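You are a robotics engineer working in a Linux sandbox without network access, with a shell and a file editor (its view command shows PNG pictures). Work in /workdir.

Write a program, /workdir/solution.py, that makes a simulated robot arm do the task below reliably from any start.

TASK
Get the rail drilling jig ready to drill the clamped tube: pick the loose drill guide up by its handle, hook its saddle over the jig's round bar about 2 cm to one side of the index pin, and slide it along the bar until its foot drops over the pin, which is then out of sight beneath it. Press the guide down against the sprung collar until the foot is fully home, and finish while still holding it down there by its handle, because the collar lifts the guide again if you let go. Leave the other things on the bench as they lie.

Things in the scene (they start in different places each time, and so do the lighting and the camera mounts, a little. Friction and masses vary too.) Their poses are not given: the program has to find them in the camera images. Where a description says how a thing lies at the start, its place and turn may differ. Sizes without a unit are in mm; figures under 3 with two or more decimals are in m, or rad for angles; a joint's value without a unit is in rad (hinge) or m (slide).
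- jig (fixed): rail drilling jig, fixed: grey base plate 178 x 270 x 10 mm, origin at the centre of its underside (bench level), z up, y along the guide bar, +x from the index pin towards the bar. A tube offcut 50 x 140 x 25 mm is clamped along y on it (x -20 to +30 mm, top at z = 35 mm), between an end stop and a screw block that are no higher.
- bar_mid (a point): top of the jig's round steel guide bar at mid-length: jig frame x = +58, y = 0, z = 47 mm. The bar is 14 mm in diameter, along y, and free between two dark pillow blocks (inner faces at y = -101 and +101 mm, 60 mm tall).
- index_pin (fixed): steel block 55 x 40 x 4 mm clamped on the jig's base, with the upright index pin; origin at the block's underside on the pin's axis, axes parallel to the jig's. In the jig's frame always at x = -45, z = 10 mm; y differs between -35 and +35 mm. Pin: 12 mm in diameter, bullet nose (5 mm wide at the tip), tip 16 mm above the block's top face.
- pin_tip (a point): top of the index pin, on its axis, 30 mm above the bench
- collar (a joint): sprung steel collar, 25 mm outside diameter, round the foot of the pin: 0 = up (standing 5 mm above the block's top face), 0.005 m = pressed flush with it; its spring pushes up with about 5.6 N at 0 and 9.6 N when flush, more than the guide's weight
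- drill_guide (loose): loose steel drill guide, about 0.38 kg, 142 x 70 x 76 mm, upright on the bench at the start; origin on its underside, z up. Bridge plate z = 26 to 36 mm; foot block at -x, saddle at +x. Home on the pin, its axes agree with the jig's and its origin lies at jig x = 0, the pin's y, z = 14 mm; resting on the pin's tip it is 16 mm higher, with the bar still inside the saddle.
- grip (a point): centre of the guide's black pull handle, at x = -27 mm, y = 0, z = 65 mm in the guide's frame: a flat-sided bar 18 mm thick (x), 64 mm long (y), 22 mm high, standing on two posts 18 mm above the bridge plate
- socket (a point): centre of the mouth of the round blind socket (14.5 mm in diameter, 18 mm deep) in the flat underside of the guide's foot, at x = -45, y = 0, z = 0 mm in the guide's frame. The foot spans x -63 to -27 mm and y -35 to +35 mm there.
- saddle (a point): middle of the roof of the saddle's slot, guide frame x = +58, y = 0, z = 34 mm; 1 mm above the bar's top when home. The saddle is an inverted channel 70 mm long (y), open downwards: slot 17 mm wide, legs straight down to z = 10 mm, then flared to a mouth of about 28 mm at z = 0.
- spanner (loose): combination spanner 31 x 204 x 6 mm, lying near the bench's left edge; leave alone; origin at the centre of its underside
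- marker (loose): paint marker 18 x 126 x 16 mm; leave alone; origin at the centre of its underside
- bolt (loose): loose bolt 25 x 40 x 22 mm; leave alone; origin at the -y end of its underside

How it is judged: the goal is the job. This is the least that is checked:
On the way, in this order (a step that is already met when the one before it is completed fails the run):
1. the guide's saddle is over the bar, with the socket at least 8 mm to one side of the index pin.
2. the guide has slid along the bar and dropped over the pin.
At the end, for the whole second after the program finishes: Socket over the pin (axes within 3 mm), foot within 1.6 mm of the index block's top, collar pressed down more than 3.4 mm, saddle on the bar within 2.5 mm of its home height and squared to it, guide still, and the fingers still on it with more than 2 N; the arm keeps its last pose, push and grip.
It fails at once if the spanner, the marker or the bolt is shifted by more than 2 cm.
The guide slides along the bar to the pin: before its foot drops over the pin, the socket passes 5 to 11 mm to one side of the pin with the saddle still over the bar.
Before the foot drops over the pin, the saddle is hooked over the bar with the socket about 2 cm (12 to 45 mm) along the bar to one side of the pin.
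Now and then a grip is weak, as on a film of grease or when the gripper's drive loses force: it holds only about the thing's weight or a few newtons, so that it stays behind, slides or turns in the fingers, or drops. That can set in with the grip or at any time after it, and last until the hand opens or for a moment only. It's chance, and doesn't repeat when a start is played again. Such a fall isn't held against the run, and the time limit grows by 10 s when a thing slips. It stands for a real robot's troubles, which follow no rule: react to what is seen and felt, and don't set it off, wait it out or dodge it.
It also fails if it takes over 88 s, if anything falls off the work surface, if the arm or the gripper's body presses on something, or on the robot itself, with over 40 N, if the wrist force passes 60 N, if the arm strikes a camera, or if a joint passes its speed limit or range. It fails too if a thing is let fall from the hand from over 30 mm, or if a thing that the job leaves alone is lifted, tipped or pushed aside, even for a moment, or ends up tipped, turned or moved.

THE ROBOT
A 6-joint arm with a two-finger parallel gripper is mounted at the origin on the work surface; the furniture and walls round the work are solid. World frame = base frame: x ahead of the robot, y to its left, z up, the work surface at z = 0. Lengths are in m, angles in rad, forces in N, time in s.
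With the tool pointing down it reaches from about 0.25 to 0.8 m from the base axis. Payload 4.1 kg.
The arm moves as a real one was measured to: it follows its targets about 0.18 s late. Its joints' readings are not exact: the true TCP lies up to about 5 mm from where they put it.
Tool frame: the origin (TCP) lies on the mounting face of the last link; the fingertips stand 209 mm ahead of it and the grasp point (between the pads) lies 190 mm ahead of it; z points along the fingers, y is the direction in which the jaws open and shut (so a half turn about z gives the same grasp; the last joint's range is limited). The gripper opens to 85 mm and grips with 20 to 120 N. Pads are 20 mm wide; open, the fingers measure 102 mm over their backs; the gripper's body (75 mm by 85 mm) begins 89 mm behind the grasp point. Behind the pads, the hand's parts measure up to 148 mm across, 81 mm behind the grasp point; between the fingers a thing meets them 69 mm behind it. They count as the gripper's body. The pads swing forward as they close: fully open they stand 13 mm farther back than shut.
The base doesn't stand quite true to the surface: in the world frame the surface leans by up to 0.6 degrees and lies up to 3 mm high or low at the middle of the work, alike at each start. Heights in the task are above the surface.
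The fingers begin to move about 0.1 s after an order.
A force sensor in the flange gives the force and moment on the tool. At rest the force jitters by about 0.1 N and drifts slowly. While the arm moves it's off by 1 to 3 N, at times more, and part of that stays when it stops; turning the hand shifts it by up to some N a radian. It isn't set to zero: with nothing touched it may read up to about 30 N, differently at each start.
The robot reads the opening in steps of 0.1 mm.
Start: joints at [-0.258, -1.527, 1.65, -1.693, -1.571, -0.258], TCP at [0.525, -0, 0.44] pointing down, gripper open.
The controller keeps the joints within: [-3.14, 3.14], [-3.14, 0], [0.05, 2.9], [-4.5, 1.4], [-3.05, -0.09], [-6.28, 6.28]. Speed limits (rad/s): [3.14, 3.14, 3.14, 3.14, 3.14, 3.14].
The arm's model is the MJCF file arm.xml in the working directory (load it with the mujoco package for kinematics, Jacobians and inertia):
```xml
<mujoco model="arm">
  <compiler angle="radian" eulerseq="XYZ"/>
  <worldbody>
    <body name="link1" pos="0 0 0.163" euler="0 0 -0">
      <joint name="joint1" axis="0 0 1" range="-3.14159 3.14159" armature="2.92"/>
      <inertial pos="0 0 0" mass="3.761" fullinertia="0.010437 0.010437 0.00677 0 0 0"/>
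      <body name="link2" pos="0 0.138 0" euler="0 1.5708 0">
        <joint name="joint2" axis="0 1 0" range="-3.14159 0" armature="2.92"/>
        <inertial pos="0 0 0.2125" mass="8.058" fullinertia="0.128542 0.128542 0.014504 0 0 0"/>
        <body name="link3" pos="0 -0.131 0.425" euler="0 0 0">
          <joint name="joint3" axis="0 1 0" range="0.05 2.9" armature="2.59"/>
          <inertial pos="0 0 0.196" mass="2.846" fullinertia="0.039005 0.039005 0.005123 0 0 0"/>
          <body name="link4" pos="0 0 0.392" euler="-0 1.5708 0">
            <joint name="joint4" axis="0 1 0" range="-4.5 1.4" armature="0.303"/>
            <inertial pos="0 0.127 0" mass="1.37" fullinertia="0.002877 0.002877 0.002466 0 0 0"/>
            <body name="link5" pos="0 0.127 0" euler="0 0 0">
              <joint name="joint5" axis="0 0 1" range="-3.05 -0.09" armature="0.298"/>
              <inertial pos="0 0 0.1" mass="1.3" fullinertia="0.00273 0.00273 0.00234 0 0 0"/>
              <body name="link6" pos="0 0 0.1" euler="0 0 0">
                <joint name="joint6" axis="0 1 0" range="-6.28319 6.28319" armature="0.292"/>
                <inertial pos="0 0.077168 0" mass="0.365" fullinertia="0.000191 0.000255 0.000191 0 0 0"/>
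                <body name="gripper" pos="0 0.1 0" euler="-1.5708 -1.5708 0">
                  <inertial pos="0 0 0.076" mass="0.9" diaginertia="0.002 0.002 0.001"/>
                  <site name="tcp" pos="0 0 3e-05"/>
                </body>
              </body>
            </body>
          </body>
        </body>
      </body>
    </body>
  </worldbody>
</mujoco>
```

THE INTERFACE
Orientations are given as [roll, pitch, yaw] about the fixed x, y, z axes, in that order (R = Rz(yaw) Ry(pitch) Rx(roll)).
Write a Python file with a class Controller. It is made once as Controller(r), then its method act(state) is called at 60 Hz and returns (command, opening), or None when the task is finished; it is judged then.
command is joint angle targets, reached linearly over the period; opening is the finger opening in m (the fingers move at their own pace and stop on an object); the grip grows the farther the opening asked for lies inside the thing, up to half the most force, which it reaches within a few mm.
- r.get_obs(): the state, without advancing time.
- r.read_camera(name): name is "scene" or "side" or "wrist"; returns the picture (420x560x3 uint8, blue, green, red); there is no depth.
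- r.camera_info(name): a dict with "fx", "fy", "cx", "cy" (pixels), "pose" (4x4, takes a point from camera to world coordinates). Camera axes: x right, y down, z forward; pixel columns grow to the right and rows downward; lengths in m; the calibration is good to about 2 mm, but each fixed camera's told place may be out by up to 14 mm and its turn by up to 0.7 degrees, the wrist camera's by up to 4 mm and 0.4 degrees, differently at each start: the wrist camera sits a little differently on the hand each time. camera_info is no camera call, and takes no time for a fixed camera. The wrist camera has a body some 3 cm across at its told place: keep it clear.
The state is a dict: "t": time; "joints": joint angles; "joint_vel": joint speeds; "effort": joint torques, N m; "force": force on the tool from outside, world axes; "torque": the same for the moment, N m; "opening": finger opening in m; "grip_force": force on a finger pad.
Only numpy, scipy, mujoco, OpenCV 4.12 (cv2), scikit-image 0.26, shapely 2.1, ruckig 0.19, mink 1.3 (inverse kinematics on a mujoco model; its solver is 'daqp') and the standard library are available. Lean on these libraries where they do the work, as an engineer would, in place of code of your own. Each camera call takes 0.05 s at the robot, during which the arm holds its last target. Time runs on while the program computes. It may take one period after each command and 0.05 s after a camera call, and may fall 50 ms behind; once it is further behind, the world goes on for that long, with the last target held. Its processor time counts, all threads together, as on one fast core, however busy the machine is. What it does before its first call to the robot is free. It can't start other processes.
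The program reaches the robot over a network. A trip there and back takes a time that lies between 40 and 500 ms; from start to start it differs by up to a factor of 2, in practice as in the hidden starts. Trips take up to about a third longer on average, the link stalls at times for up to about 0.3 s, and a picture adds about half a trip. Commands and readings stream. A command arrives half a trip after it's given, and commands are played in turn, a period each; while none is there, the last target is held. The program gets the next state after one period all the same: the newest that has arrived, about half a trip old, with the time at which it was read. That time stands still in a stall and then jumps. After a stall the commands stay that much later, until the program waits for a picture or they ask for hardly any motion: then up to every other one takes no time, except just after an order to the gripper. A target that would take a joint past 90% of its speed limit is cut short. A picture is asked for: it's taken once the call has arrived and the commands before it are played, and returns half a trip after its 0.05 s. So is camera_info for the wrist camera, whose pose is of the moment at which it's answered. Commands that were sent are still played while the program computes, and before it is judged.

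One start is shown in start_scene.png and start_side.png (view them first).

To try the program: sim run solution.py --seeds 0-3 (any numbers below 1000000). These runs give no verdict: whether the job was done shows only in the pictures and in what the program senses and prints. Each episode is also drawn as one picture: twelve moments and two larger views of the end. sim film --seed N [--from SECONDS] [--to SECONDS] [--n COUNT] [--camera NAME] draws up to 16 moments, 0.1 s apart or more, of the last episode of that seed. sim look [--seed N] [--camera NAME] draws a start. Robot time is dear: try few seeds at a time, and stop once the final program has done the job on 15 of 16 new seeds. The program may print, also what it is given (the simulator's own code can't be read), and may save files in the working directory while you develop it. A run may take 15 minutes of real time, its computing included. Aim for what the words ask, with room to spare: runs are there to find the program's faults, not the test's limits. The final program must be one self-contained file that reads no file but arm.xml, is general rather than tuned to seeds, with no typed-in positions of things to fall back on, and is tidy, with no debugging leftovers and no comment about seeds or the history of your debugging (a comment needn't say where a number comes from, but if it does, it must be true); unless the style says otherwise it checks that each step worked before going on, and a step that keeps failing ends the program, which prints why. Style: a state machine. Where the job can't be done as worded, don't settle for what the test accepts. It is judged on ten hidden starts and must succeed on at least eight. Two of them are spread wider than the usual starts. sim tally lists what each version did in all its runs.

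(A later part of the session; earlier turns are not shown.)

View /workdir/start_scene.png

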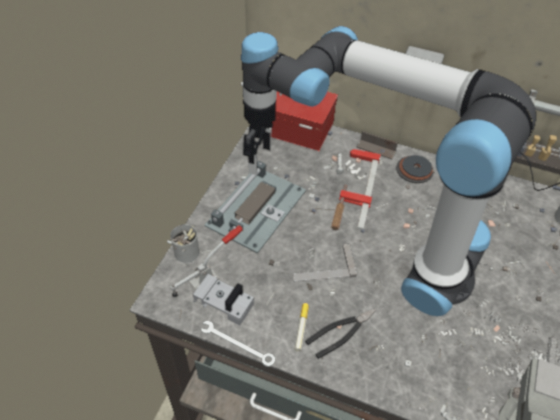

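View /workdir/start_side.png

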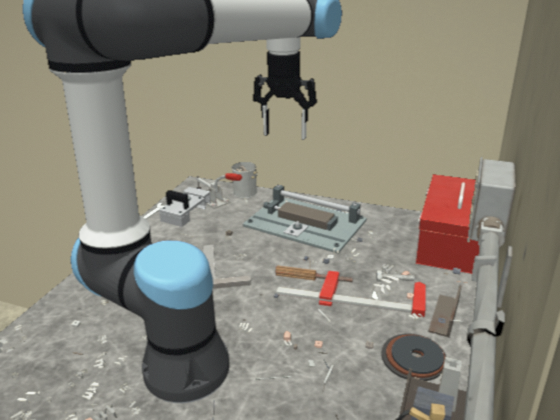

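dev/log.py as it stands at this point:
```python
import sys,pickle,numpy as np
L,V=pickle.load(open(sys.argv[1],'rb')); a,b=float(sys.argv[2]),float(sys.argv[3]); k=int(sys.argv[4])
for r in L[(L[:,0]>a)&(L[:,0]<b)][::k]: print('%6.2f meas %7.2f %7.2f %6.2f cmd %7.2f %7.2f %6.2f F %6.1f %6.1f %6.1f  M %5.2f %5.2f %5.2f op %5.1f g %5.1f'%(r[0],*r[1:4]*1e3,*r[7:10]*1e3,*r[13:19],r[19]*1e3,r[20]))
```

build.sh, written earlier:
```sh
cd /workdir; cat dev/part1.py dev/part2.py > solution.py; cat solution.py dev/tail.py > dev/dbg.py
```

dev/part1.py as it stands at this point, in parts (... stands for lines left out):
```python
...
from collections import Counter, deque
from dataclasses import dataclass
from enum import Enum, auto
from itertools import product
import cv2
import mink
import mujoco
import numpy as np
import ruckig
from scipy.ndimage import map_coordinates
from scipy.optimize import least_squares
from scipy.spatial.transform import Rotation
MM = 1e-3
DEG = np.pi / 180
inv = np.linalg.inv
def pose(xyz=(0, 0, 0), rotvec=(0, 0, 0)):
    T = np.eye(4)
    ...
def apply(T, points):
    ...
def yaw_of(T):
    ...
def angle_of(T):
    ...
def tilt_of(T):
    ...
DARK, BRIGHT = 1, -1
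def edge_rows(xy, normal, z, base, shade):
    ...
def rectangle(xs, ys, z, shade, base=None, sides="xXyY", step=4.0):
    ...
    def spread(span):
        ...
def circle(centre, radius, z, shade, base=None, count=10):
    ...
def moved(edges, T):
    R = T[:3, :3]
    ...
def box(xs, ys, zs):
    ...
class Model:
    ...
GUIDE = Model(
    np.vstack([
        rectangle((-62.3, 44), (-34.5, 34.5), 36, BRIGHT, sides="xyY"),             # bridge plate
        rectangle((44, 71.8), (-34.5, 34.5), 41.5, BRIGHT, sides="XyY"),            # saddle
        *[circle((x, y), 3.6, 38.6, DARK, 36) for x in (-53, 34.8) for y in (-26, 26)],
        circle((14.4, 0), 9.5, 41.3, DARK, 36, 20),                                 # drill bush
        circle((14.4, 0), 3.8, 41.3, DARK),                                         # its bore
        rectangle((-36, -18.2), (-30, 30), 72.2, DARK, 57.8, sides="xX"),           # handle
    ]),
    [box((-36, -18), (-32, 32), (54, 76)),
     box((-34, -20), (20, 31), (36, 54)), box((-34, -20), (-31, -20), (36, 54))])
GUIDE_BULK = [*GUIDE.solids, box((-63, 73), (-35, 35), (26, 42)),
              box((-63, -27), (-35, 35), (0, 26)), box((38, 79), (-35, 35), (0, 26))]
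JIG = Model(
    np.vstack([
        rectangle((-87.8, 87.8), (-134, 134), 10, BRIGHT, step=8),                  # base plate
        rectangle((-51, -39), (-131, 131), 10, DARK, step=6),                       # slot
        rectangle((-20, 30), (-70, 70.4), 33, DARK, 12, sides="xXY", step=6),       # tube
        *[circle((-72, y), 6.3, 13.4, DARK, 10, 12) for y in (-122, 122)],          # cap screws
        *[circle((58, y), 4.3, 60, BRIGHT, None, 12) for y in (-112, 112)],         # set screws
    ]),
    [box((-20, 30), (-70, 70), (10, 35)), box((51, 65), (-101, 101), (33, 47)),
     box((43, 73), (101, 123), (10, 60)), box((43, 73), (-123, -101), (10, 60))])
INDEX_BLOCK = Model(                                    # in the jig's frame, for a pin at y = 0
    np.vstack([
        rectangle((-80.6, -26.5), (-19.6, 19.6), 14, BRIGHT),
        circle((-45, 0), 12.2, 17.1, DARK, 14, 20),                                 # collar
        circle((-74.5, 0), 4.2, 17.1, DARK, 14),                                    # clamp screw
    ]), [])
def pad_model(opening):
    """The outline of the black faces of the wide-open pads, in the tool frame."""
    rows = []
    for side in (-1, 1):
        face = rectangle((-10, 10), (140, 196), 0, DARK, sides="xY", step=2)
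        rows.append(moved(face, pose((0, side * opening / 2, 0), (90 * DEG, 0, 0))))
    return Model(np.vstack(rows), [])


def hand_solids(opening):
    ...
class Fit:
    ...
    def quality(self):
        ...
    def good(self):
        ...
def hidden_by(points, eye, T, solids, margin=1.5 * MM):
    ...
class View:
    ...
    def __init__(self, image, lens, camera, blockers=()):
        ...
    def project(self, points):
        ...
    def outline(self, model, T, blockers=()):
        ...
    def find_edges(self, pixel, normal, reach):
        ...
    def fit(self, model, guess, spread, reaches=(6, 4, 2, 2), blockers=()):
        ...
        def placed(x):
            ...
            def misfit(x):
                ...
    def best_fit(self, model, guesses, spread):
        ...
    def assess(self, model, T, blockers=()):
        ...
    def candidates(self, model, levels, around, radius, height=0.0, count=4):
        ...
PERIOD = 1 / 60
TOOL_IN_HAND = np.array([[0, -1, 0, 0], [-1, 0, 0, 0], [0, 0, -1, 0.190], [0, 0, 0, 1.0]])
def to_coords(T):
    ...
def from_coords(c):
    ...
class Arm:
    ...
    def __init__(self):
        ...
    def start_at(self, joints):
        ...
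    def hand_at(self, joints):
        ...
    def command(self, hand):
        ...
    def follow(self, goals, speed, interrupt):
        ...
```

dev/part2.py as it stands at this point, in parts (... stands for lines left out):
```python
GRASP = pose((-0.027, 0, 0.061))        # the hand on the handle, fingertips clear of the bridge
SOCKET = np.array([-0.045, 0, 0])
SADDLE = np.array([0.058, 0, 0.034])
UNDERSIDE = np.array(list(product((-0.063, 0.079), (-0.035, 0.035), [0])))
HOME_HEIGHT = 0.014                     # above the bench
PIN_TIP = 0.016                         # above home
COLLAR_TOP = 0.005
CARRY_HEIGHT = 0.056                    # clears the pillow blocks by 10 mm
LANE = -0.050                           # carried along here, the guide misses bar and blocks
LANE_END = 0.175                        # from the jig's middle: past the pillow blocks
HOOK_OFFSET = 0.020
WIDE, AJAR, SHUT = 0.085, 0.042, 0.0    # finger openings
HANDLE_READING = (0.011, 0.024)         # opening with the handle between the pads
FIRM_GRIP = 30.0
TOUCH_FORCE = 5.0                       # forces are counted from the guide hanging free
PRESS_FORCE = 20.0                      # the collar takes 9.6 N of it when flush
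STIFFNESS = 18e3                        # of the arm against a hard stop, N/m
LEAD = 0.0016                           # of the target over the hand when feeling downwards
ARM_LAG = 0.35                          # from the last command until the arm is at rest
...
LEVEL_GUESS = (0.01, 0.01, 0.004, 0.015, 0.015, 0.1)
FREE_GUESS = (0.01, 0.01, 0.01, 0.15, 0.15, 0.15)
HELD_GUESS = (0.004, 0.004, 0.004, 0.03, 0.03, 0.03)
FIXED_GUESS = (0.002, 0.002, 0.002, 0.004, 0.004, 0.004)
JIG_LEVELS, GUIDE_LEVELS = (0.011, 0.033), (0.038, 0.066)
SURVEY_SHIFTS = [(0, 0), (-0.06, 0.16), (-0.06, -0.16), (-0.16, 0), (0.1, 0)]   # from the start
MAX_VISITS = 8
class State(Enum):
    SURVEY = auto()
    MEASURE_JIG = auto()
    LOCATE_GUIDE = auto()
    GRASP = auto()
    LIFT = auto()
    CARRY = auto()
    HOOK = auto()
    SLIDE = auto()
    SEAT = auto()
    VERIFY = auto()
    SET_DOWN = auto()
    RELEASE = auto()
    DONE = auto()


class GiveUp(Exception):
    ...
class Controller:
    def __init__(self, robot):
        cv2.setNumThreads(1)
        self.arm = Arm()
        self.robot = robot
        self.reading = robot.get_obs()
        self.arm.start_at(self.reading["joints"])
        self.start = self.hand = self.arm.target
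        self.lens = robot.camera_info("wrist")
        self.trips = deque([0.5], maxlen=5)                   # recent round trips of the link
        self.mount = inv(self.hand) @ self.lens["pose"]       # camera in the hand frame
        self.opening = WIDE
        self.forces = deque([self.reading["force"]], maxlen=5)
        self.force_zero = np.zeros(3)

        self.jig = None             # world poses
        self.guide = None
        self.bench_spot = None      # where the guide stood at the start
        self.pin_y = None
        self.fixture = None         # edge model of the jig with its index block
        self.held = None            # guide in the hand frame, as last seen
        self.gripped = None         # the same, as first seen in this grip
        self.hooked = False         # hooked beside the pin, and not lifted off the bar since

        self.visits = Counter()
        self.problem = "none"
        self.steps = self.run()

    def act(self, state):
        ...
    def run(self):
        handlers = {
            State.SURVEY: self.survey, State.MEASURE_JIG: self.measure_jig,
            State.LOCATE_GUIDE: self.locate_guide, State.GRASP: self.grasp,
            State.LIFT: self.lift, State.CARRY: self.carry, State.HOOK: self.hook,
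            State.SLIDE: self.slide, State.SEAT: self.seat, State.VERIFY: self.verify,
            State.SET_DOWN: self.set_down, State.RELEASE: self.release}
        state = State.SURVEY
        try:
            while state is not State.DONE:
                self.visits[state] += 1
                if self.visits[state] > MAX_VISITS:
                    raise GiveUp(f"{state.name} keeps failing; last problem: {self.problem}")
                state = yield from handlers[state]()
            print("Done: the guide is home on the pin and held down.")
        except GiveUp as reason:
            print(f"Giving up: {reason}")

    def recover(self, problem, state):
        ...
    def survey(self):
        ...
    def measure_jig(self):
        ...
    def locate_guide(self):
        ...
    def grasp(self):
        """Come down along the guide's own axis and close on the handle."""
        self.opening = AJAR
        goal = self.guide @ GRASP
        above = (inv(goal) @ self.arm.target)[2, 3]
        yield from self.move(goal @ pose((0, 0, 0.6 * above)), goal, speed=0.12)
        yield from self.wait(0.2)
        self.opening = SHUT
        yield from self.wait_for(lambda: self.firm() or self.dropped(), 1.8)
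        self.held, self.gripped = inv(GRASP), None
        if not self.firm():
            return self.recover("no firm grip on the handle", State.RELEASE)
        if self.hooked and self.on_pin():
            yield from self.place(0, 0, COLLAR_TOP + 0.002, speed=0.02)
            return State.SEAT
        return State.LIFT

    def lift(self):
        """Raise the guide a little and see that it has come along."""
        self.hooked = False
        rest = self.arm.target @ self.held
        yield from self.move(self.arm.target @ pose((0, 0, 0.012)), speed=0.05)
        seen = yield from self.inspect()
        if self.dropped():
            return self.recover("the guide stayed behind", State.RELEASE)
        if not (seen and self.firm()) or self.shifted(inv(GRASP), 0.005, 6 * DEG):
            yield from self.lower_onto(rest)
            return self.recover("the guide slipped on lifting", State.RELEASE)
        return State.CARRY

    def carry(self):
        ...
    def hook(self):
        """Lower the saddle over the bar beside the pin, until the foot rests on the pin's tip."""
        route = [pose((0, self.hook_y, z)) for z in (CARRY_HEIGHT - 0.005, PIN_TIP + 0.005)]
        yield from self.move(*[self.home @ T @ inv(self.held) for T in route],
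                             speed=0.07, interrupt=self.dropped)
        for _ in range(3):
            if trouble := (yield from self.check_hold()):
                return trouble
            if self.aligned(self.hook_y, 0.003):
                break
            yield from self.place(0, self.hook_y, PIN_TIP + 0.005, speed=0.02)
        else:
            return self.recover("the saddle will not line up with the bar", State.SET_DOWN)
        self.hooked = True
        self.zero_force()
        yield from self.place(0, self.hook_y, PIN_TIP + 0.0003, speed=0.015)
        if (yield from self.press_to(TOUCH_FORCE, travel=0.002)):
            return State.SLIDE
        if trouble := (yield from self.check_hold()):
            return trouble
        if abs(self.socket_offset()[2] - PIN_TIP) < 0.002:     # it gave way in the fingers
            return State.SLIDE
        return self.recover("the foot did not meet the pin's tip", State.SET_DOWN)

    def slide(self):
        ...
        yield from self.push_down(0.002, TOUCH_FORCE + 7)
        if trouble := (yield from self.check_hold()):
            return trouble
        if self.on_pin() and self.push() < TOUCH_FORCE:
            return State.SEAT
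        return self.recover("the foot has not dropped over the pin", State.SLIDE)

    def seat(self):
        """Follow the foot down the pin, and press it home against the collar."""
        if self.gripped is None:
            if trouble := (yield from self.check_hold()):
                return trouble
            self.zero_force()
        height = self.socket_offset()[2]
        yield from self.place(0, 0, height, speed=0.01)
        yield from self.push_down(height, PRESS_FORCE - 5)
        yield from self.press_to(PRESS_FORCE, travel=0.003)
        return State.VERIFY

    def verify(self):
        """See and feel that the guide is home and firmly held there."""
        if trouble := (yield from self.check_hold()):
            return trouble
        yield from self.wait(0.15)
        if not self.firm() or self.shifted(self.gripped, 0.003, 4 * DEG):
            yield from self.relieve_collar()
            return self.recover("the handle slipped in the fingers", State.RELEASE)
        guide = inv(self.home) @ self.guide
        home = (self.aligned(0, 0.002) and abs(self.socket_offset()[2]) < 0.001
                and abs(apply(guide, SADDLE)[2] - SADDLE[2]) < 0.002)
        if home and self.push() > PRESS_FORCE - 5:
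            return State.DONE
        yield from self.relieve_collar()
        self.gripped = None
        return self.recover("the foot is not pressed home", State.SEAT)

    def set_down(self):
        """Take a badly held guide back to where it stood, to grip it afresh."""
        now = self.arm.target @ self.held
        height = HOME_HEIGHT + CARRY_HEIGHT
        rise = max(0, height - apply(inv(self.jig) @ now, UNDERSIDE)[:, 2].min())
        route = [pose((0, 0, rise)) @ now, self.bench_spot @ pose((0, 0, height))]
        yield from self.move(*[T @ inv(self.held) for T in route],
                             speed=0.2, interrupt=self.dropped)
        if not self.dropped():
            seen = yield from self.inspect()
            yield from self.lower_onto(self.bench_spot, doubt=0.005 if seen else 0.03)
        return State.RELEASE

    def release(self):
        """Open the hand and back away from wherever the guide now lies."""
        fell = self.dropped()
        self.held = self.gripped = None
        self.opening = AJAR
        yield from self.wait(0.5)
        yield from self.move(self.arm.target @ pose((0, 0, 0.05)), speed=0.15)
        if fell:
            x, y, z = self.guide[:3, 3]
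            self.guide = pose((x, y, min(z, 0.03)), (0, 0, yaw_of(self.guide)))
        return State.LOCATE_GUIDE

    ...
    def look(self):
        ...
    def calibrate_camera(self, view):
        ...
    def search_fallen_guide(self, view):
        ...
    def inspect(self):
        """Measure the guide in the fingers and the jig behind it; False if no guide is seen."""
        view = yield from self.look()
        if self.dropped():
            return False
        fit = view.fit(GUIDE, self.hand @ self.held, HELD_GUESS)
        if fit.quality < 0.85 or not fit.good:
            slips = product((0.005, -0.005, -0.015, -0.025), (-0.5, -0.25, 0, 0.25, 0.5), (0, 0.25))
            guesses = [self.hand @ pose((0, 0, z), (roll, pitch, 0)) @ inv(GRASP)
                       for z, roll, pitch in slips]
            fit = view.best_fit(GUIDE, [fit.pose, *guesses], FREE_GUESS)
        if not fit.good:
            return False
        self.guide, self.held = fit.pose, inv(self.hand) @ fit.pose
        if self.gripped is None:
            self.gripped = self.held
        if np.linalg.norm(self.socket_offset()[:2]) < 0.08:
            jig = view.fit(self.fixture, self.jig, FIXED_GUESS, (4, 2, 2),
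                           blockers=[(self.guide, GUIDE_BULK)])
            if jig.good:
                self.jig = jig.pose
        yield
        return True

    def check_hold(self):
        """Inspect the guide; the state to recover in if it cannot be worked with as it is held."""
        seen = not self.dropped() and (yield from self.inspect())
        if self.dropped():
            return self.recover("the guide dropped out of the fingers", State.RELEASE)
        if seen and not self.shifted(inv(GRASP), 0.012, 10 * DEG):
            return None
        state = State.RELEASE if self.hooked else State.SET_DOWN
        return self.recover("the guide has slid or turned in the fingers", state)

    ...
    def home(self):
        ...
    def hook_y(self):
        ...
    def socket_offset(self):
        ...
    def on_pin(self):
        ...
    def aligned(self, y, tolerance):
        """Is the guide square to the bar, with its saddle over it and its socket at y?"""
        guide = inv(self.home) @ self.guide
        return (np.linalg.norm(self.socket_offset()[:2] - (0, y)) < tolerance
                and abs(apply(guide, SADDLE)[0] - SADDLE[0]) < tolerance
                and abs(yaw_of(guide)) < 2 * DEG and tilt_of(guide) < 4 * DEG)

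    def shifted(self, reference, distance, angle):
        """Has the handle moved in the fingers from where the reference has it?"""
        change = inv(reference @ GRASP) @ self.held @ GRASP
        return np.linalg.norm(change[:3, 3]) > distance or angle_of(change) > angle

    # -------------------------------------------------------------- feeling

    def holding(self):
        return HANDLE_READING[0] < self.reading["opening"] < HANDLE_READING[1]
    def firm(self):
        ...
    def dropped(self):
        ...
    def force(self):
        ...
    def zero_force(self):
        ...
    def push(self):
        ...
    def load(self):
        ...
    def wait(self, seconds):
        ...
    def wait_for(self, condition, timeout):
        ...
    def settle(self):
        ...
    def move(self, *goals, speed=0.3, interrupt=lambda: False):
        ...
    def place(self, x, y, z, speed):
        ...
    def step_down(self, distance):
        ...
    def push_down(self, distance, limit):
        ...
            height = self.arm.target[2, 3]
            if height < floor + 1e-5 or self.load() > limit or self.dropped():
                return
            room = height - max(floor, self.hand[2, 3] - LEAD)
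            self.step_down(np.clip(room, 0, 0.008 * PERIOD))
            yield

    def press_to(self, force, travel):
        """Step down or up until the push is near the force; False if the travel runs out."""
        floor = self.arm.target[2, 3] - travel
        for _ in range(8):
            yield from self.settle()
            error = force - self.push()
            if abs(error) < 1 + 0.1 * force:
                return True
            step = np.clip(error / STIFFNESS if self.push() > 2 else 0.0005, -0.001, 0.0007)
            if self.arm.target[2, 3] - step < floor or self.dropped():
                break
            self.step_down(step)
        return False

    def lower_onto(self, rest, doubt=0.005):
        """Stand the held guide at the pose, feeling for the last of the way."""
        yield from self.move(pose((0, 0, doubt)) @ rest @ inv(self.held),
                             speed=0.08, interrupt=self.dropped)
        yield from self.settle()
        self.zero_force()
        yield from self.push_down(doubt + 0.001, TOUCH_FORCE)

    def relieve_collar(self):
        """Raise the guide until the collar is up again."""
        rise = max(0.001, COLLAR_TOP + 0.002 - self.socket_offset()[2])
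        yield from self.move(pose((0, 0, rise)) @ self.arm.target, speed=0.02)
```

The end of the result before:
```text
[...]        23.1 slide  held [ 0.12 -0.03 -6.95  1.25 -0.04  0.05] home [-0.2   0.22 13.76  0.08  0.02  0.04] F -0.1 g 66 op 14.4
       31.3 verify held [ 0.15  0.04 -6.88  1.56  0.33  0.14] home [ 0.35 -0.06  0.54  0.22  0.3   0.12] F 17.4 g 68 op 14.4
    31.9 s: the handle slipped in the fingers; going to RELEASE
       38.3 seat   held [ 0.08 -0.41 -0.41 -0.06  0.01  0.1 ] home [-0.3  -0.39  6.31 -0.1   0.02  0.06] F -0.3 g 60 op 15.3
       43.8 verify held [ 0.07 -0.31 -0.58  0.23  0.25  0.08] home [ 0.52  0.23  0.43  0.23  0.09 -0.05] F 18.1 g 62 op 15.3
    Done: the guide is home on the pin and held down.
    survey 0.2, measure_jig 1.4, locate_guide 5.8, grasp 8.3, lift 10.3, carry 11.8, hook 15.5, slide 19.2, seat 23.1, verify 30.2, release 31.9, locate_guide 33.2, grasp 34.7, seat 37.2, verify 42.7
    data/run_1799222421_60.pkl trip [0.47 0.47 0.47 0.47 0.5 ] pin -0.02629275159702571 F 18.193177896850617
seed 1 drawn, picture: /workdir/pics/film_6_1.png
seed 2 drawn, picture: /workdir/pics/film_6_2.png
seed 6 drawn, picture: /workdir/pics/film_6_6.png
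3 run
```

```bash
cd /workdir; python dev/log.py data/run_1799222421_529.pkl 24 42 14; echo; python dev/log.py data/run_1799222421_60.pkl 12.5 15.5 5
```

```text
 24.02 meas  538.90 -187.64  87.96 cmd  538.43 -194.69  87.85 F   -5.4   -1.5   -1.0  M  0.28  0.10 -0.10 op  15.4 g  60.0
 24.17 meas  538.77 -189.13  87.90 cmd  538.37 -195.59  87.18 F   -5.9   -1.8   -1.3  M  0.22  0.08 -0.08 op  15.4 g  60.0
 24.48 meas  538.38 -192.19  87.57 cmd  538.35 -195.59  85.96 F   -5.4   -2.5   -5.2  M  0.04  0.04 -0.08 op  15.4 g  59.5
 24.72 meas  538.25 -194.35  87.54 cmd  538.35 -195.59  85.94 F   -5.6   -2.2   -5.0  M  0.04  0.05 -0.08 op  15.4 g  59.5
 24.93 meas  538.19 -195.35  86.79 cmd  538.35 -195.58  85.84 F   -5.5   -2.6   -5.0  M  0.02  0.04 -0.07 op  15.4 g  59.5
 25.17 meas  538.16 -195.46  85.54 cmd  538.35 -195.58  85.84 F   -5.5   -2.8   -4.7  M  0.03  0.03 -0.07 op  15.4 g  59.5
 26.15 meas  538.16 -195.46  85.54 cmd  538.28 -195.60  84.92 F   -5.3   -2.5   -4.9  M  0.03  0.05 -0.07 op  15.4 g  59.5
 26.32 meas  538.16 -195.46  85.54 cmd  538.27 -195.59  83.94 F   -5.3   -2.8   -4.7  M  0.05  0.04 -0.07 op  15.4 g  59.5
 26.63 meas  538.13 -195.48  85.38 cmd  538.27 -195.59  83.78 F   -5.7   -2.7   -4.7  M  0.04  0.04 -0.06 op  15.4 g  59.5
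 26.80 meas  538.10 -195.48  84.56 cmd  538.26 -195.59  82.96 F   -5.9   -3.3   -4.4  M  0.03  0.05 -0.08 op  15.4 g  59.5
 27.07 meas  538.08 -195.47  83.69 cmd  538.25 -195.58  82.09 F   -5.5   -3.1   -4.7  M  0.03  0.04 -0.07 op  15.4 g  59.5
 27.32 meas  538.08 -195.47  83.49 cmd  538.25 -195.58  81.89 F   -5.5   -2.9   -5.1  M  0.04  0.04 -0.05 op  15.4 g  59.5
 27.52 meas  538.07 -195.47  82.81 cmd  538.25 -195.58  81.21 F   -6.0   -3.2   -4.9  M  0.02  0.05 -0.06 op  15.4 g  59.5
 27.77 meas  538.06 -195.46  81.86 cmd  538.24 -195.57  80.26 F   -5.9   -2.8   -4.7  M  0.04  0.04 -0.07 op  15.4 g  59.5
 28.02 meas  538.05 -195.46  81.44 cmd  538.23 -195.57  79.84 F   -5.7   -2.8   -4.6  M  0.03  0.06 -0.07 op  15.4 g  59.5
 28.26 meas  538.05 -195.44  80.63 cmd  538.22 -195.56  79.03 F   -5.8   -3.0   -4.8  M  0.04  0.04 -0.08 op  15.4 g  59.5
 28.48 meas  538.04 -195.44  79.98 cmd  538.22 -195.56  78.38 F   -5.4   -3.3   -4.7  M  0.03  0.05 -0.06 op  15.4 g  59.5
 28.70 meas  538.04 -195.45  79.52 cmd  538.21 -195.56  77.92 F   -5.4   -3.4   -5.3  M  0.04  0.04 -0.06 op  15.4 g  59.5
 28.96 meas  538.02 -195.44  78.73 cmd  538.20 -195.55  77.13 F   -5.2   -3.0   -5.0  M  0.05  0.04 -0.08 op  15.4 g  59.5
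 29.12 meas  538.02 -195.44  78.26 cmd  538.20 -195.55  76.66 F   -5.3   -2.5   -5.1  M  0.05  0.05 -0.07 op  15.4 g  59.5
 29.41 meas  538.02 -195.43  77.54 cmd  538.19 -195.54  75.94 F   -5.6   -2.5   -5.0  M  0.05  0.05 -0.07 op  15.4 g  59.5
 29.64 meas  538.16 -195.55  77.10 cmd  538.19 -195.54  75.50 F   -6.1   -2.6    0.3  M  0.13  0.35 -0.07 op  15.4 g  60.1
 29.88 meas  538.19 -195.58  76.61 cmd  538.18 -195.54  75.01 F   -6.4   -2.4    0.7  M  0.16  0.42 -0.08 op  15.4 g  60.1
 30.10 meas  538.20 -195.60  76.15 cmd  538.18 -195.54  74.55 F   -6.8   -2.7    1.3  M  0.14  0.42 -0.09 op  15.4 g  60.2
 30.36 meas  538.21 -195.60  75.66 cmd  538.17 -195.53  74.06 F   -6.6   -2.3    1.4  M  0.14  0.46 -0.07 op  15.4 g  60.2
 30.55 meas  538.22 -195.61  75.20 cmd  538.17 -195.53  73.60 F   -6.5   -2.2    2.1  M  0.16  0.47 -0.08 op  15.4 g  60.2
 30.81 meas  538.23 -195.62  74.72 cmd  538.16 -195.53  73.12 F   -6.7   -2.4    2.6  M  0.15  0.50 -0.08 op  15.4 g  60.3
 31.04 meas  538.24 -195.63  74.39 cmd  538.16 -195.52  72.79 F   -6.7   -2.5    2.5  M  0.15  0.49 -0.06 op  15.4 g  60.3
 31.29 meas  538.25 -195.64  73.79 cmd  538.15 -195.52  72.19 F   -6.7   -2.7    3.2  M  0.16  0.50 -0.08 op  15.4 g  60.4
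 31.52 meas  538.27 -195.65  73.44 cmd  538.15 -195.52  71.89 F   -6.6   -2.8    3.8  M  0.15  0.53 -0.08 op  15.4 g  60.4
 31.74 meas  538.28 -195.66  73.09 cmd  538.15 -195.52  71.89 F   -6.9   -3.0    3.8  M  0.17  0.51 -0.07 op  15.4 g  60.4
 32.00 meas  538.29 -195.66  72.57 cmd  538.15 -195.52  71.89 F   -7.0   -2.6    4.1  M  0.14  0.54 -0.08 op  15.4 g  60.5
 32.18 meas  538.29 -195.67  72.35 cmd  538.15 -195.52  71.89 F   -7.0   -2.5    4.2  M  0.15  0.55 -0.08 op  15.4 g  60.5
 32.43 meas  538.30 -195.68  72.30 cmd  538.14 -195.51  71.30 F   -7.3   -2.4    4.2  M  0.15  0.57 -0.08 op  15.4 g  60.5
 32.67 meas  538.29 -195.67  72.30 cmd  538.14 -195.51  71.30 F   -7.1   -2.6    4.4  M  0.16  0.54 -0.08 op  15.4 g  60.5
 32.92 meas  538.30 -195.68  72.11 cmd  538.14 -195.51  71.30 F   -6.8   -2.7    4.7  M  0.14  0.54 -0.06 op  15.4 g  60.5
 33.12 meas  538.37 -195.77  71.93 cmd  538.14 -195.51  71.30 F   -7.7   -2.7    6.4  M  0.07  0.65 -0.08 op  15.4 g  60.9
 33.40 meas  538.39 -195.79  71.92 cmd  538.14 -195.51  70.84 F   -7.9   -2.9    7.0  M  0.08  0.68 -0.08 op  15.4 g  60.9
 33.62 meas  538.38 -195.79  71.91 cmd  538.14 -195.51  70.84 F   -7.6   -2.9    6.9  M  0.07  0.67 -0.08 op  15.4 g  60.9
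 33.85 meas  538.42 -195.83  71.75 cmd  538.14 -195.51  70.84 F   -7.3   -2.9    7.8  M  0.07  0.73 -0.09 op  15.4 g  61.3
 34.08 meas  538.42 -195.83  71.57 cmd  538.13 -195.51  70.45 F   -8.0   -2.8    7.6  M  0.07  0.76 -0.08 op  15.4 g  61.6
 34.32 meas  538.43 -195.84  71.56 cmd  538.13 -195.51  70.45 F   -7.6   -2.8    8.1  M  0.07  0.77 -0.09 op  15.4 g  61.6
 34.51 meas  538.42 -195.84  71.56 cmd  538.13 -195.51  70.45 F   -7.7   -2.8    8.1  M  0.07  0.76 -0.09 op  15.4 g  61.6
 34.71 meas  538.43 -195.84  71.30 cmd  538.13 -195.51  70.45 F   -7.9   -3.4    7.9  M  0.05  0.71 -0.08 op  15.4 g  62.1
 35.01 meas  538.43 -195.84  71.19 cmd  538.13 -195.51  70.07 F   -7.6   -3.1    8.3  M  0.08  0.76 -0.08 op  15.4 g  62.3
 35.26 meas  538.43 -195.84  71.18 cmd  538.13 -195.51  70.07 F   -7.7   -2.8    7.9  M  0.06  0.77 -0.08 op  15.4 g  62.3
 35.48 meas  538.43 -195.84  71.12 cmd  538.13 -195.51  70.07 F   -7.6   -2.8    8.3  M  0.05  0.74 -0.07 op  15.4 g  62.4
 35.68 meas  538.43 -195.84  70.85 cmd  538.13 -195.51  70.07 F   -7.8   -3.0    8.3  M  0.04  0.75 -0.09 op  15.4 g  62.9
 35.89 meas  538.44 -195.84  70.83 cmd  538.13 -195.50  69.70 F   -8.0   -2.8    8.6  M  0.06  0.77 -0.08 op  15.4 g  62.9
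 36.16 meas  538.43 -195.84  70.81 cmd  538.13 -195.50  69.70 F   -7.6   -2.7    8.4  M  0.06  0.76 -0.09 op  15.4 g  62.9
 36.39 meas  538.43 -195.84  70.59 cmd  538.13 -195.50  69.70 F   -7.5   -3.3    8.3  M  0.04  0.74 -0.07 op  15.4 g  63.3
 36.63 meas  538.43 -195.84  70.46 cmd  538.12 -195.50  69.32 F   -8.1   -2.8    8.4  M  0.07  0.77 -0.07 op  15.4 g  63.6
 36.86 meas  538.43 -195.84  70.44 cmd  538.12 -195.50  69.32 F   -7.5   -3.1    8.1  M  0.06  0.75 -0.08 op  15.4 g  63.6
 37.08 meas  538.43 -195.84  70.44 cmd  538.12 -195.50  69.32 F   -7.6   -3.0    8.6  M  0.05  0.75 -0.06 op  15.4 g  63.6
 37.35 meas  538.43 -195.84  70.12 cmd  538.12 -195.50  69.32 F   -7.3   -3.2    8.3  M  0.06  0.76 -0.08 op  15.4 g  64.2
 37.59 meas  538.43 -195.84  70.08 cmd  538.12 -195.50  68.96 F   -7.6   -2.8    8.3  M  0.06  0.76 -0.09 op  15.4 g  64.3
 37.81 meas  538.43 -195.84  70.08 cmd  538.12 -195.50  68.96 F   -7.3   -2.8    8.6  M  0.07  0.76 -0.07 op  15.4 g  64.3
 38.02 meas  538.44 -195.85  70.05 cmd  538.12 -195.50  68.96 F   -7.6   -3.2    8.3  M  0.05  0.76 -0.09 op  15.4 g  64.3
 38.29 meas  538.43 -195.84  69.74 cmd  538.12 -195.50  68.96 F   -7.0   -2.9    8.0  M  0.05  0.75 -0.08 op  15.4 g  64.9
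 38.52 meas  538.44 -195.85  69.73 cmd  538.12 -195.50  68.96 F   -7.1   -3.0    8.6  M  0.07  0.78 -0.09 op  15.4 g  64.9
 39.49 meas  538.44 -195.85  69.73 cmd  538.12 -195.50  68.96 F   -7.5   -3.1    8.3  M  0.07  0.79 -0.07 op  15.4 g  64.9
 39.70 meas  538.44 -195.85  69.73 cmd  538.12 -195.50  71.69 F   -7.1   -2.7    8.6  M  0.08  0.78 -0.06 op  15.4 g  64.9
 39.95 meas  538.44 -195.85  69.73 cmd  538.12 -195.50  75.77 F   -7.3   -3.2    8.3  M  0.07  0.78 -0.06 op  15.4 g  64.9
 40.17 meas  538.43 -195.84  69.74 cmd  538.12 -195.50  75.81 F   -7.3   -2.8    8.1  M  0.05  0.71 -0.06 op  15.4 g  64.9
 41.22 meas  537.92 -195.38  75.51 cmd  538.15 -195.57  75.74 F   -5.2   -2.8   -5.3  M  0.04  0.04 -0.06 op  15.4 g  63.3
 41.46 meas  537.92 -195.37  75.51 cmd  538.22 -195.78  74.43 F   -5.3   -3.0   -4.6  M  0.03  0.05 -0.07 op  15.4 g  63.3
 41.69 meas  537.92 -195.37  75.51 cmd  538.22 -195.77  73.91 F   -5.6   -2.9   -4.8  M  0.05  0.04 -0.06 op  15.4 g  63.3
 41.90 meas  538.00 -195.53  75.31 cmd  538.21 -195.77  73.71 F   -5.6   -2.9   -4.9  M  0.04  0.04 -0.06 op  15.4 g  63.3

 12.52 meas  381.44  267.89  74.46 cmd  390.43  259.28 131.51 F    0.4    1.6   -3.3  M  0.03  0.04 -0.06 op  15.3 g  59.5
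 12.60 meas  381.56  267.90  76.95 cmd  399.97  248.26 131.39 F    0.5    1.0   -2.2  M  0.02  0.01 -0.06 op  15.3 g  59.5
 12.65 meas  381.61  267.91  78.12 cmd  410.34  233.16 131.24 F    0.0    1.4   -2.5  M  0.03 -0.00 -0.05 op  15.3 g  59.5
 12.73 meas  381.46  267.80  81.35 cmd  420.72  216.56 131.09 F   -1.0    1.4   -3.9  M  0.01  0.05 -0.07 op  15.3 g  59.5
 12.84 meas  381.66  267.72  91.59 cmd  431.10  199.94 130.94 F   -1.3    2.0   -3.8  M  0.02  0.03 -0.07 op  15.3 g  59.5
 12.91 meas  381.91  267.69 100.26 cmd  441.48  184.80 130.79 F   -0.2    1.5   -2.9  M  0.03  0.03 -0.06 op  15.3 g  59.5
 12.99 meas  382.23  267.60 111.41 cmd  451.05  173.69 130.64 F   -0.6    1.4   -2.6  M  0.05  0.04 -0.06 op  15.3 g  59.5
 13.10 meas  383.38  266.56 122.74 cmd  457.24  166.96 130.58 F   -0.7    1.9   -1.4  M  0.11  0.12 -0.05 op  15.3 g  59.5
 13.18 meas  386.20  263.68 127.24 cmd  458.84  162.20 130.54 F   -0.3    3.2   -2.3  M  0.15  0.16 -0.05 op  15.3 g  58.9
 13.24 meas  390.86  258.70 129.34 cmd  457.78  156.51 130.49 F   -0.5    2.2   -1.2  M  0.14  0.12 -0.05 op  17.2 g  16.7
 13.34 meas  400.63  246.40 130.49 cmd  456.34  147.13 130.45 F    0.5    0.9   -3.7  M  0.15  0.09 -0.03 op  14.4 g  66.2
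 13.43 meas  410.27  232.67 130.75 cmd  454.91  133.19 130.40 F   -1.4    1.8   -3.2  M  0.10  0.07 -0.06 op  14.4 g  66.2
 13.51 meas  420.36  217.31 130.76 cmd  453.47  116.81 130.36 F   -0.7    3.3   -3.5  M  0.04  0.06 -0.04 op  14.4 g  66.2
 13.59 meas  430.61  201.79 130.64 cmd  452.03  100.15 130.32 F    0.1    2.6   -2.9  M -0.01  0.07 -0.04 op  14.4 g  66.2
 13.62 meas  433.68  197.38 130.63 cmd  450.60   83.48 130.27 F   -0.2    1.2   -3.4  M -0.07  0.05  0.00 op  14.4 g  66.2
 13.70 meas  443.33  184.41 130.53 cmd  449.16   66.81 130.23 F   -0.6   -0.3   -3.1  M -0.12 -0.01 -0.00 op  14.4 g  66.2
 13.85 meas  454.63  168.80 130.37 cmd  447.72   50.15 130.19 F    1.2   -0.2   -2.1  M -0.02 -0.08 -0.01 op  14.4 g  66.2
 13.93 meas  456.44  163.03 130.27 cmd  446.28   33.48 130.14 F   -0.4    0.2   -3.5  M  0.05 -0.02 -0.00 op  14.4 g  66.2
 14.01 meas  456.58  155.63 130.17 cmd  444.85   16.95 130.10 F   -0.7    1.4   -2.9  M  0.15  0.03 -0.01 op  14.4 g  66.2
 14.09 meas  455.91  145.39 130.19 cmd  443.41    2.33 130.06 F   -0.9    1.5   -2.7  M  0.18  0.05 -0.02 op  14.4 g  66.2
 14.18 meas  454.85  132.09 130.18 cmd  441.97   -7.94 130.01 F    0.4    1.5   -1.6  M  0.11  0.05 -0.01 op  14.4 g  66.2
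 14.26 meas  453.63  116.90 130.16 cmd  440.54  -13.35 129.97 F   -0.2    0.2   -1.7  M  0.05  0.05 -0.01 op  14.4 g  66.2
 14.34 meas  452.30  100.84 130.13 cmd  439.51  -14.79 129.93 F   -0.2    0.8   -1.4  M  0.04  0.05 -0.00 op  14.4 g  66.2
 14.43 meas  450.92   84.43 130.09 cmd  439.46  -14.83 129.91 F   -2.1    0.8   -2.2  M  0.03  0.07  0.01 op  14.4 g  66.2
 14.47 meas  450.08   74.50 130.06 cmd  439.46  -14.83 129.91 F    0.3    0.3   -2.2  M  0.02  0.07 -0.00 op  14.4 g  66.2
 14.59 meas  448.09   51.26 129.99 cmd  439.46  -14.83 129.91 F    0.3    1.0   -1.8  M  0.05  0.09 -0.00 op  14.4 g  66.2
 14.59 meas  448.09   51.26 129.99 cmd  439.46  -14.83 129.91 F    0.3    1.0   -1.8  M  0.05  0.09 -0.00 op  14.4 g  66.2
 14.59 meas  439.28  -14.74 129.69 cmd  439.46  -14.83 129.91 F    0.3    1.0   -1.8  M  0.05  0.09 -0.00 op  14.4 g  66.2
```

```bash
cd /workdir; python - <<'E'
s=open('dev/part1.py').read()
s=s.replace("(140, 196)","(140, 194.3)")
open('dev/part1.py','w').write(s)
s=open('dev/part2.py').read()
def rep(a,b):
    global s
    assert a in s,a
    s=s.replace(a,b)
rep('''        self.gripped = None         # the same, as first seen in this grip
''','')
rep("self.held, self.gripped = inv(GRASP), None","self.held = inv(GRASP)")
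rep("self.held = self.gripped = None","self.held = None")
rep('''        if self.gripped is None:
            self.gripped = self.held
''','')
rep('''        if self.hooked and self.on_pin():
            yield from self.place(0, 0, COLLAR_TOP + 0.002, speed=0.02)
            return State.SEAT
        return State.LIFT
''','''        return State.LEVEL if self.hooked and self.on_pin() else State.LIFT
''')
rep("    SEAT = auto()\n","    LEVEL = auto()\n    SEAT = auto()\n")
rep('''            State.SLIDE: self.slide, State.SEAT: self.seat, State.VERIFY: self.verify,
            State.SET_DOWN: self.set_down, State.RELEASE: self.release}''','''            State.SLIDE: self.slide, State.LEVEL: self.level, State.SEAT: self.seat,
            State.VERIFY: self.verify, State.SET_DOWN: self.set_down, State.RELEASE: self.release}''')
a=s.index("    def seat(self):"); b=s.index("    def set_down(self):")
s=s[:a]+'''    def level(self):
        """Hold a guide that was gripped afresh on the pin level, just clear of the collar."""
        yield from self.place(0, 0, COLLAR_TOP + 0.002, speed=0.02)
        if trouble := (yield from self.check_hold()):
            return trouble
        if self.socket_offset()[2] < COLLAR_TOP + 0.0005 and self.shifted(0.0015, 3 * DEG):
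            return self.recover("the guide stayed on the collar", State.RELEASE)
        self.zero_force()
        return State.SEAT

    def seat(self):
        """Follow the foot down the pin, and press it home against the collar."""
        height = self.socket_offset()[2]
        yield from self.place(0, 0, height, speed=0.01)
        yield from self.push_down(height + 0.0008, PRESS_FORCE - 5)
        yield from self.press_to(PRESS_FORCE, lowest=-0.0012)
        return State.VERIFY

    def verify(self):
        """See and feel that the guide is home, and held there firmly by its handle."""
        if trouble := (yield from self.check_hold()):
            return trouble
        yield from self.wait(0.15)
        saddle = apply(inv(self.home) @ self.guide, SADDLE) - SADDLE
        ridden_up = (self.held @ GRASP)[2, 3] > 0.003       # fingertips near the bridge plate
        if ridden_up or not self.firm() or self.push() < PRESS_FORCE - 5:
            problem = "the fingers do not hold the push"
        elif not self.aligned(0, 0.002) or self.socket_offset()[2] > 0.0012 or saddle[2] > 0.002:
            problem = "the guide is not home"
        else:
            return State.DONE
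        rise = max(0.001, COLLAR_TOP - self.socket_offset()[2])     # let the collar up gently
        yield from self.move(pose((0, 0, rise)) @ self.hand, speed=0.02)
        return self.recover(problem, State.RELEASE)

'''+s[b:]
s=s[:s.index("\n    def relieve_collar")]
rep("self.shifted(inv(GRASP), ","self.shifted(")
rep('''    def shifted(self, reference, distance, angle):
        """Has the handle moved in the fingers from where the reference has it?"""
        change = inv(reference @ GRASP) @ self.held @ GRASP
''','''    def shifted(self, distance, angle):
        """Has the handle moved this far from where it was gripped?"""
        change = self.held @ GRASP
''')
rep("self.press_to(TOUCH_FORCE, travel=0.002)","self.press_to(TOUCH_FORCE, lowest=PIN_TIP - 0.0012)")
rep('''    def press_to(self, force, travel):
        """Step down or up until the push is near the force; False if the travel runs out."""
        floor = self.arm.target[2, 3] - travel
''','''    def press_to(self, force, lowest):
        """Step down or up until the push is near the force.

        False if the hand goes so far that the foot would be below the height `lowest`.
        """
''')
rep('''            step = np.clip(error / STIFFNESS if self.push() > 2 else 0.0005, -0.001, 0.0007)
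            if self.arm.target[2, 3] - step < floor or self.dropped():
                break
            self.step_down(step)
''','''            if self.socket_offset()[2] < lowest or self.dropped():
                break
            step = error / STIFFNESS if self.push() > 2 else 0.0005
            self.step_down(np.clip(step, -0.001, 0.0007))
''')
open('dev/part2.py','w').write(s)
E
cat > dev/inj.sh <<'E'
# inj.sh seed state tick duration_ticks opening
cd /workdir; f=dev/inj_$1_$2_$3.py; cat dev/dbg.py > $f; cat >> $f <<X
    _left=None
    def _fault(s,o):
        if s._left is None and s._state=='$2' and s._n>=$3: s._left=$4; print('  inject at',s.reading['t'],to_coords(inv(s.home)@s.arm.target@s.held)*_U)
        if s._left:
            s._left-=1
            if s.opening>0: s._left=0
            else: return o[0],$5
        return o
X
sim run $f --seeds $1
E
sh dev/build.sh; sh dev/inj.sh 4 carry 95 15 0.021;  sh dev/inj.sh 5 hook 5 15 0.021
```

```text
seed 4: ran (42.59 s, 2.42 s of it while the program computed)
  peaks (forces smoothed over 0.04 s; joint_speed as a share of its limit): {'wrist_N': 20.28, 'joint_speed': 0.43}
  printed:
       11.1 lift   held [ 0.1  -0.51 -0.15  0.3   0.31  0.17] home [-83.79 297.64  -2.26   0.32   0.42  -8.9 ] F -6.4 g 60 op 15.2
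      inject at 12.6583 [-53.95 158.82  56.16   0.05   0.06  -0.64]
    13.8 s: the guide dropped out of the fingers; going to RELEASE
       22.4 lift   held [ 0.05 -0.53 -0.29 -0.05  0.2   0.08] home [-29.75 170.45  -2.25   0.1    0.39   5.83] F -5.8 g 60 op 15.2
       25.6 carry  held [ 0.05 -0.49 -0.32 -0.08  0.3   0.09] home [-50.88 -19.48  55.9    0.06   0.14  -0.24] F -6.3 g 60 op 15.2
       27.8 hook   held [ 0.04 -0.54 -0.32  0.01  0.18  0.08] home [ -0.43 -20.04  20.33   0.1   -0.04  -0.12] F -6.0 g 60 op 15.2
       33.5 slide  held [ 0.05 -0.54 -0.43  0.12  0.17  0.08] home [-0.3   0.22 14.15  0.11  0.07 -0.01] F -0.1 g 60 op 15.2
       40.8 verify held [ 0.09 -0.4  -0.68  0.32  0.51  0.14] home [0.37 0.06 0.33 0.14 0.19 0.04] F 20.5 g 62 op 15.2
    Done: the guide is home on the pin and held down.
    survey 0.2, measure_jig 1.1, locate_guide 5.4, grasp 7.8, lift 9.7, carry 11.1, release 13.8, locate_guide 15.0, grasp 19.2, lift 21.1, carry 22.4, hook 25.6, slide 30.3, seat 33.5, verify 39.8
    data/run_1799222570_375.pkl trip [0.33 0.39 0.36 0.34 0.39] pin 0.0029142867127224595 F 20.4992826276635
seed 4 drawn, picture: /workdir/pics/film_7_4.png
1 run
seed 5: ran (46.37 s, 2.5 s of it while the program computed)
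  peaks (forces smoothed over 0.04 s; joint_speed as a share of its limit): {'wrist_N': 17.49, 'joint_speed': 0.45}
  printed:
       11.6 lift   held [-0.01 -0.8  -0.23  0.51  0.11 -0.03] home [-152.78  169.63   -2.05    0.24    0.33   25.09] F -4.8 g 60 op 15.2
       15.0 carry  held [ 0.03 -0.94 -0.15  0.85  0.13 -0.05] home [-50.58 -18.92  56.57   0.36   0.04  -0.07] F -5.3 g 60 op 15.2
      inject at 15.0333 [-49.78 -19.04  56.83   0.35  -0.02  -0.07]
    16.2 s: the guide dropped out of the fingers; going to RELEASE
       25.1 lift   held [-0.04 -0.33 -0.14  0.08  0.23 -0.04] home [-102.97  -42.18    0.33    0.76   -7.23    4.63] F -4.8 g 60 op 15.2
       27.6 carry  held [-0.01 -0.4  -0.22  0.31  0.27 -0.01] home [-50.42 -20.41  55.67   0.19   0.08   0.04] F -4.5 g 60 op 15.2
       29.9 hook   held [-0.04 -0.4  -0.32  0.32  0.21 -0.  ] home [ -0.29 -19.83  20.27   0.02  -0.05  -0.06] F -4.5 g 60 op 15.2
       37.1 slide  held [-0.01 -0.34 -0.27  0.25  0.25 -0.05] home [-0.24 -0.15 14.19 -0.12  0.05 -0.05] F -0.0 g 60 op 15.2
       44.5 verify held [-0.02 -0.1  -0.64  0.34  0.5   0.01] home [0.6  0.12 0.02 0.06 0.08 0.06] F 20.7 g 62 op 15.2
    Done: the guide is home on the pin and held down.
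    survey 0.4, measure_jig 1.4, locate_guide 5.9, grasp 8.2, lift 10.1, carry 11.6, hook 15.0, release 16.2, locate_guide 17.4, grasp 21.7, lift 23.6, carry 25.1, hook 27.6, slide 33.5, seat 37.1, verify 43.4
    data/run_1799222615_816.pkl trip [0.39 0.47 0.42 0.43 0.49] pin 0.03472466738652377 F 20.67777782260284
seed 5 drawn, picture: /workdir/pics/film_8_5.png
1 run
```

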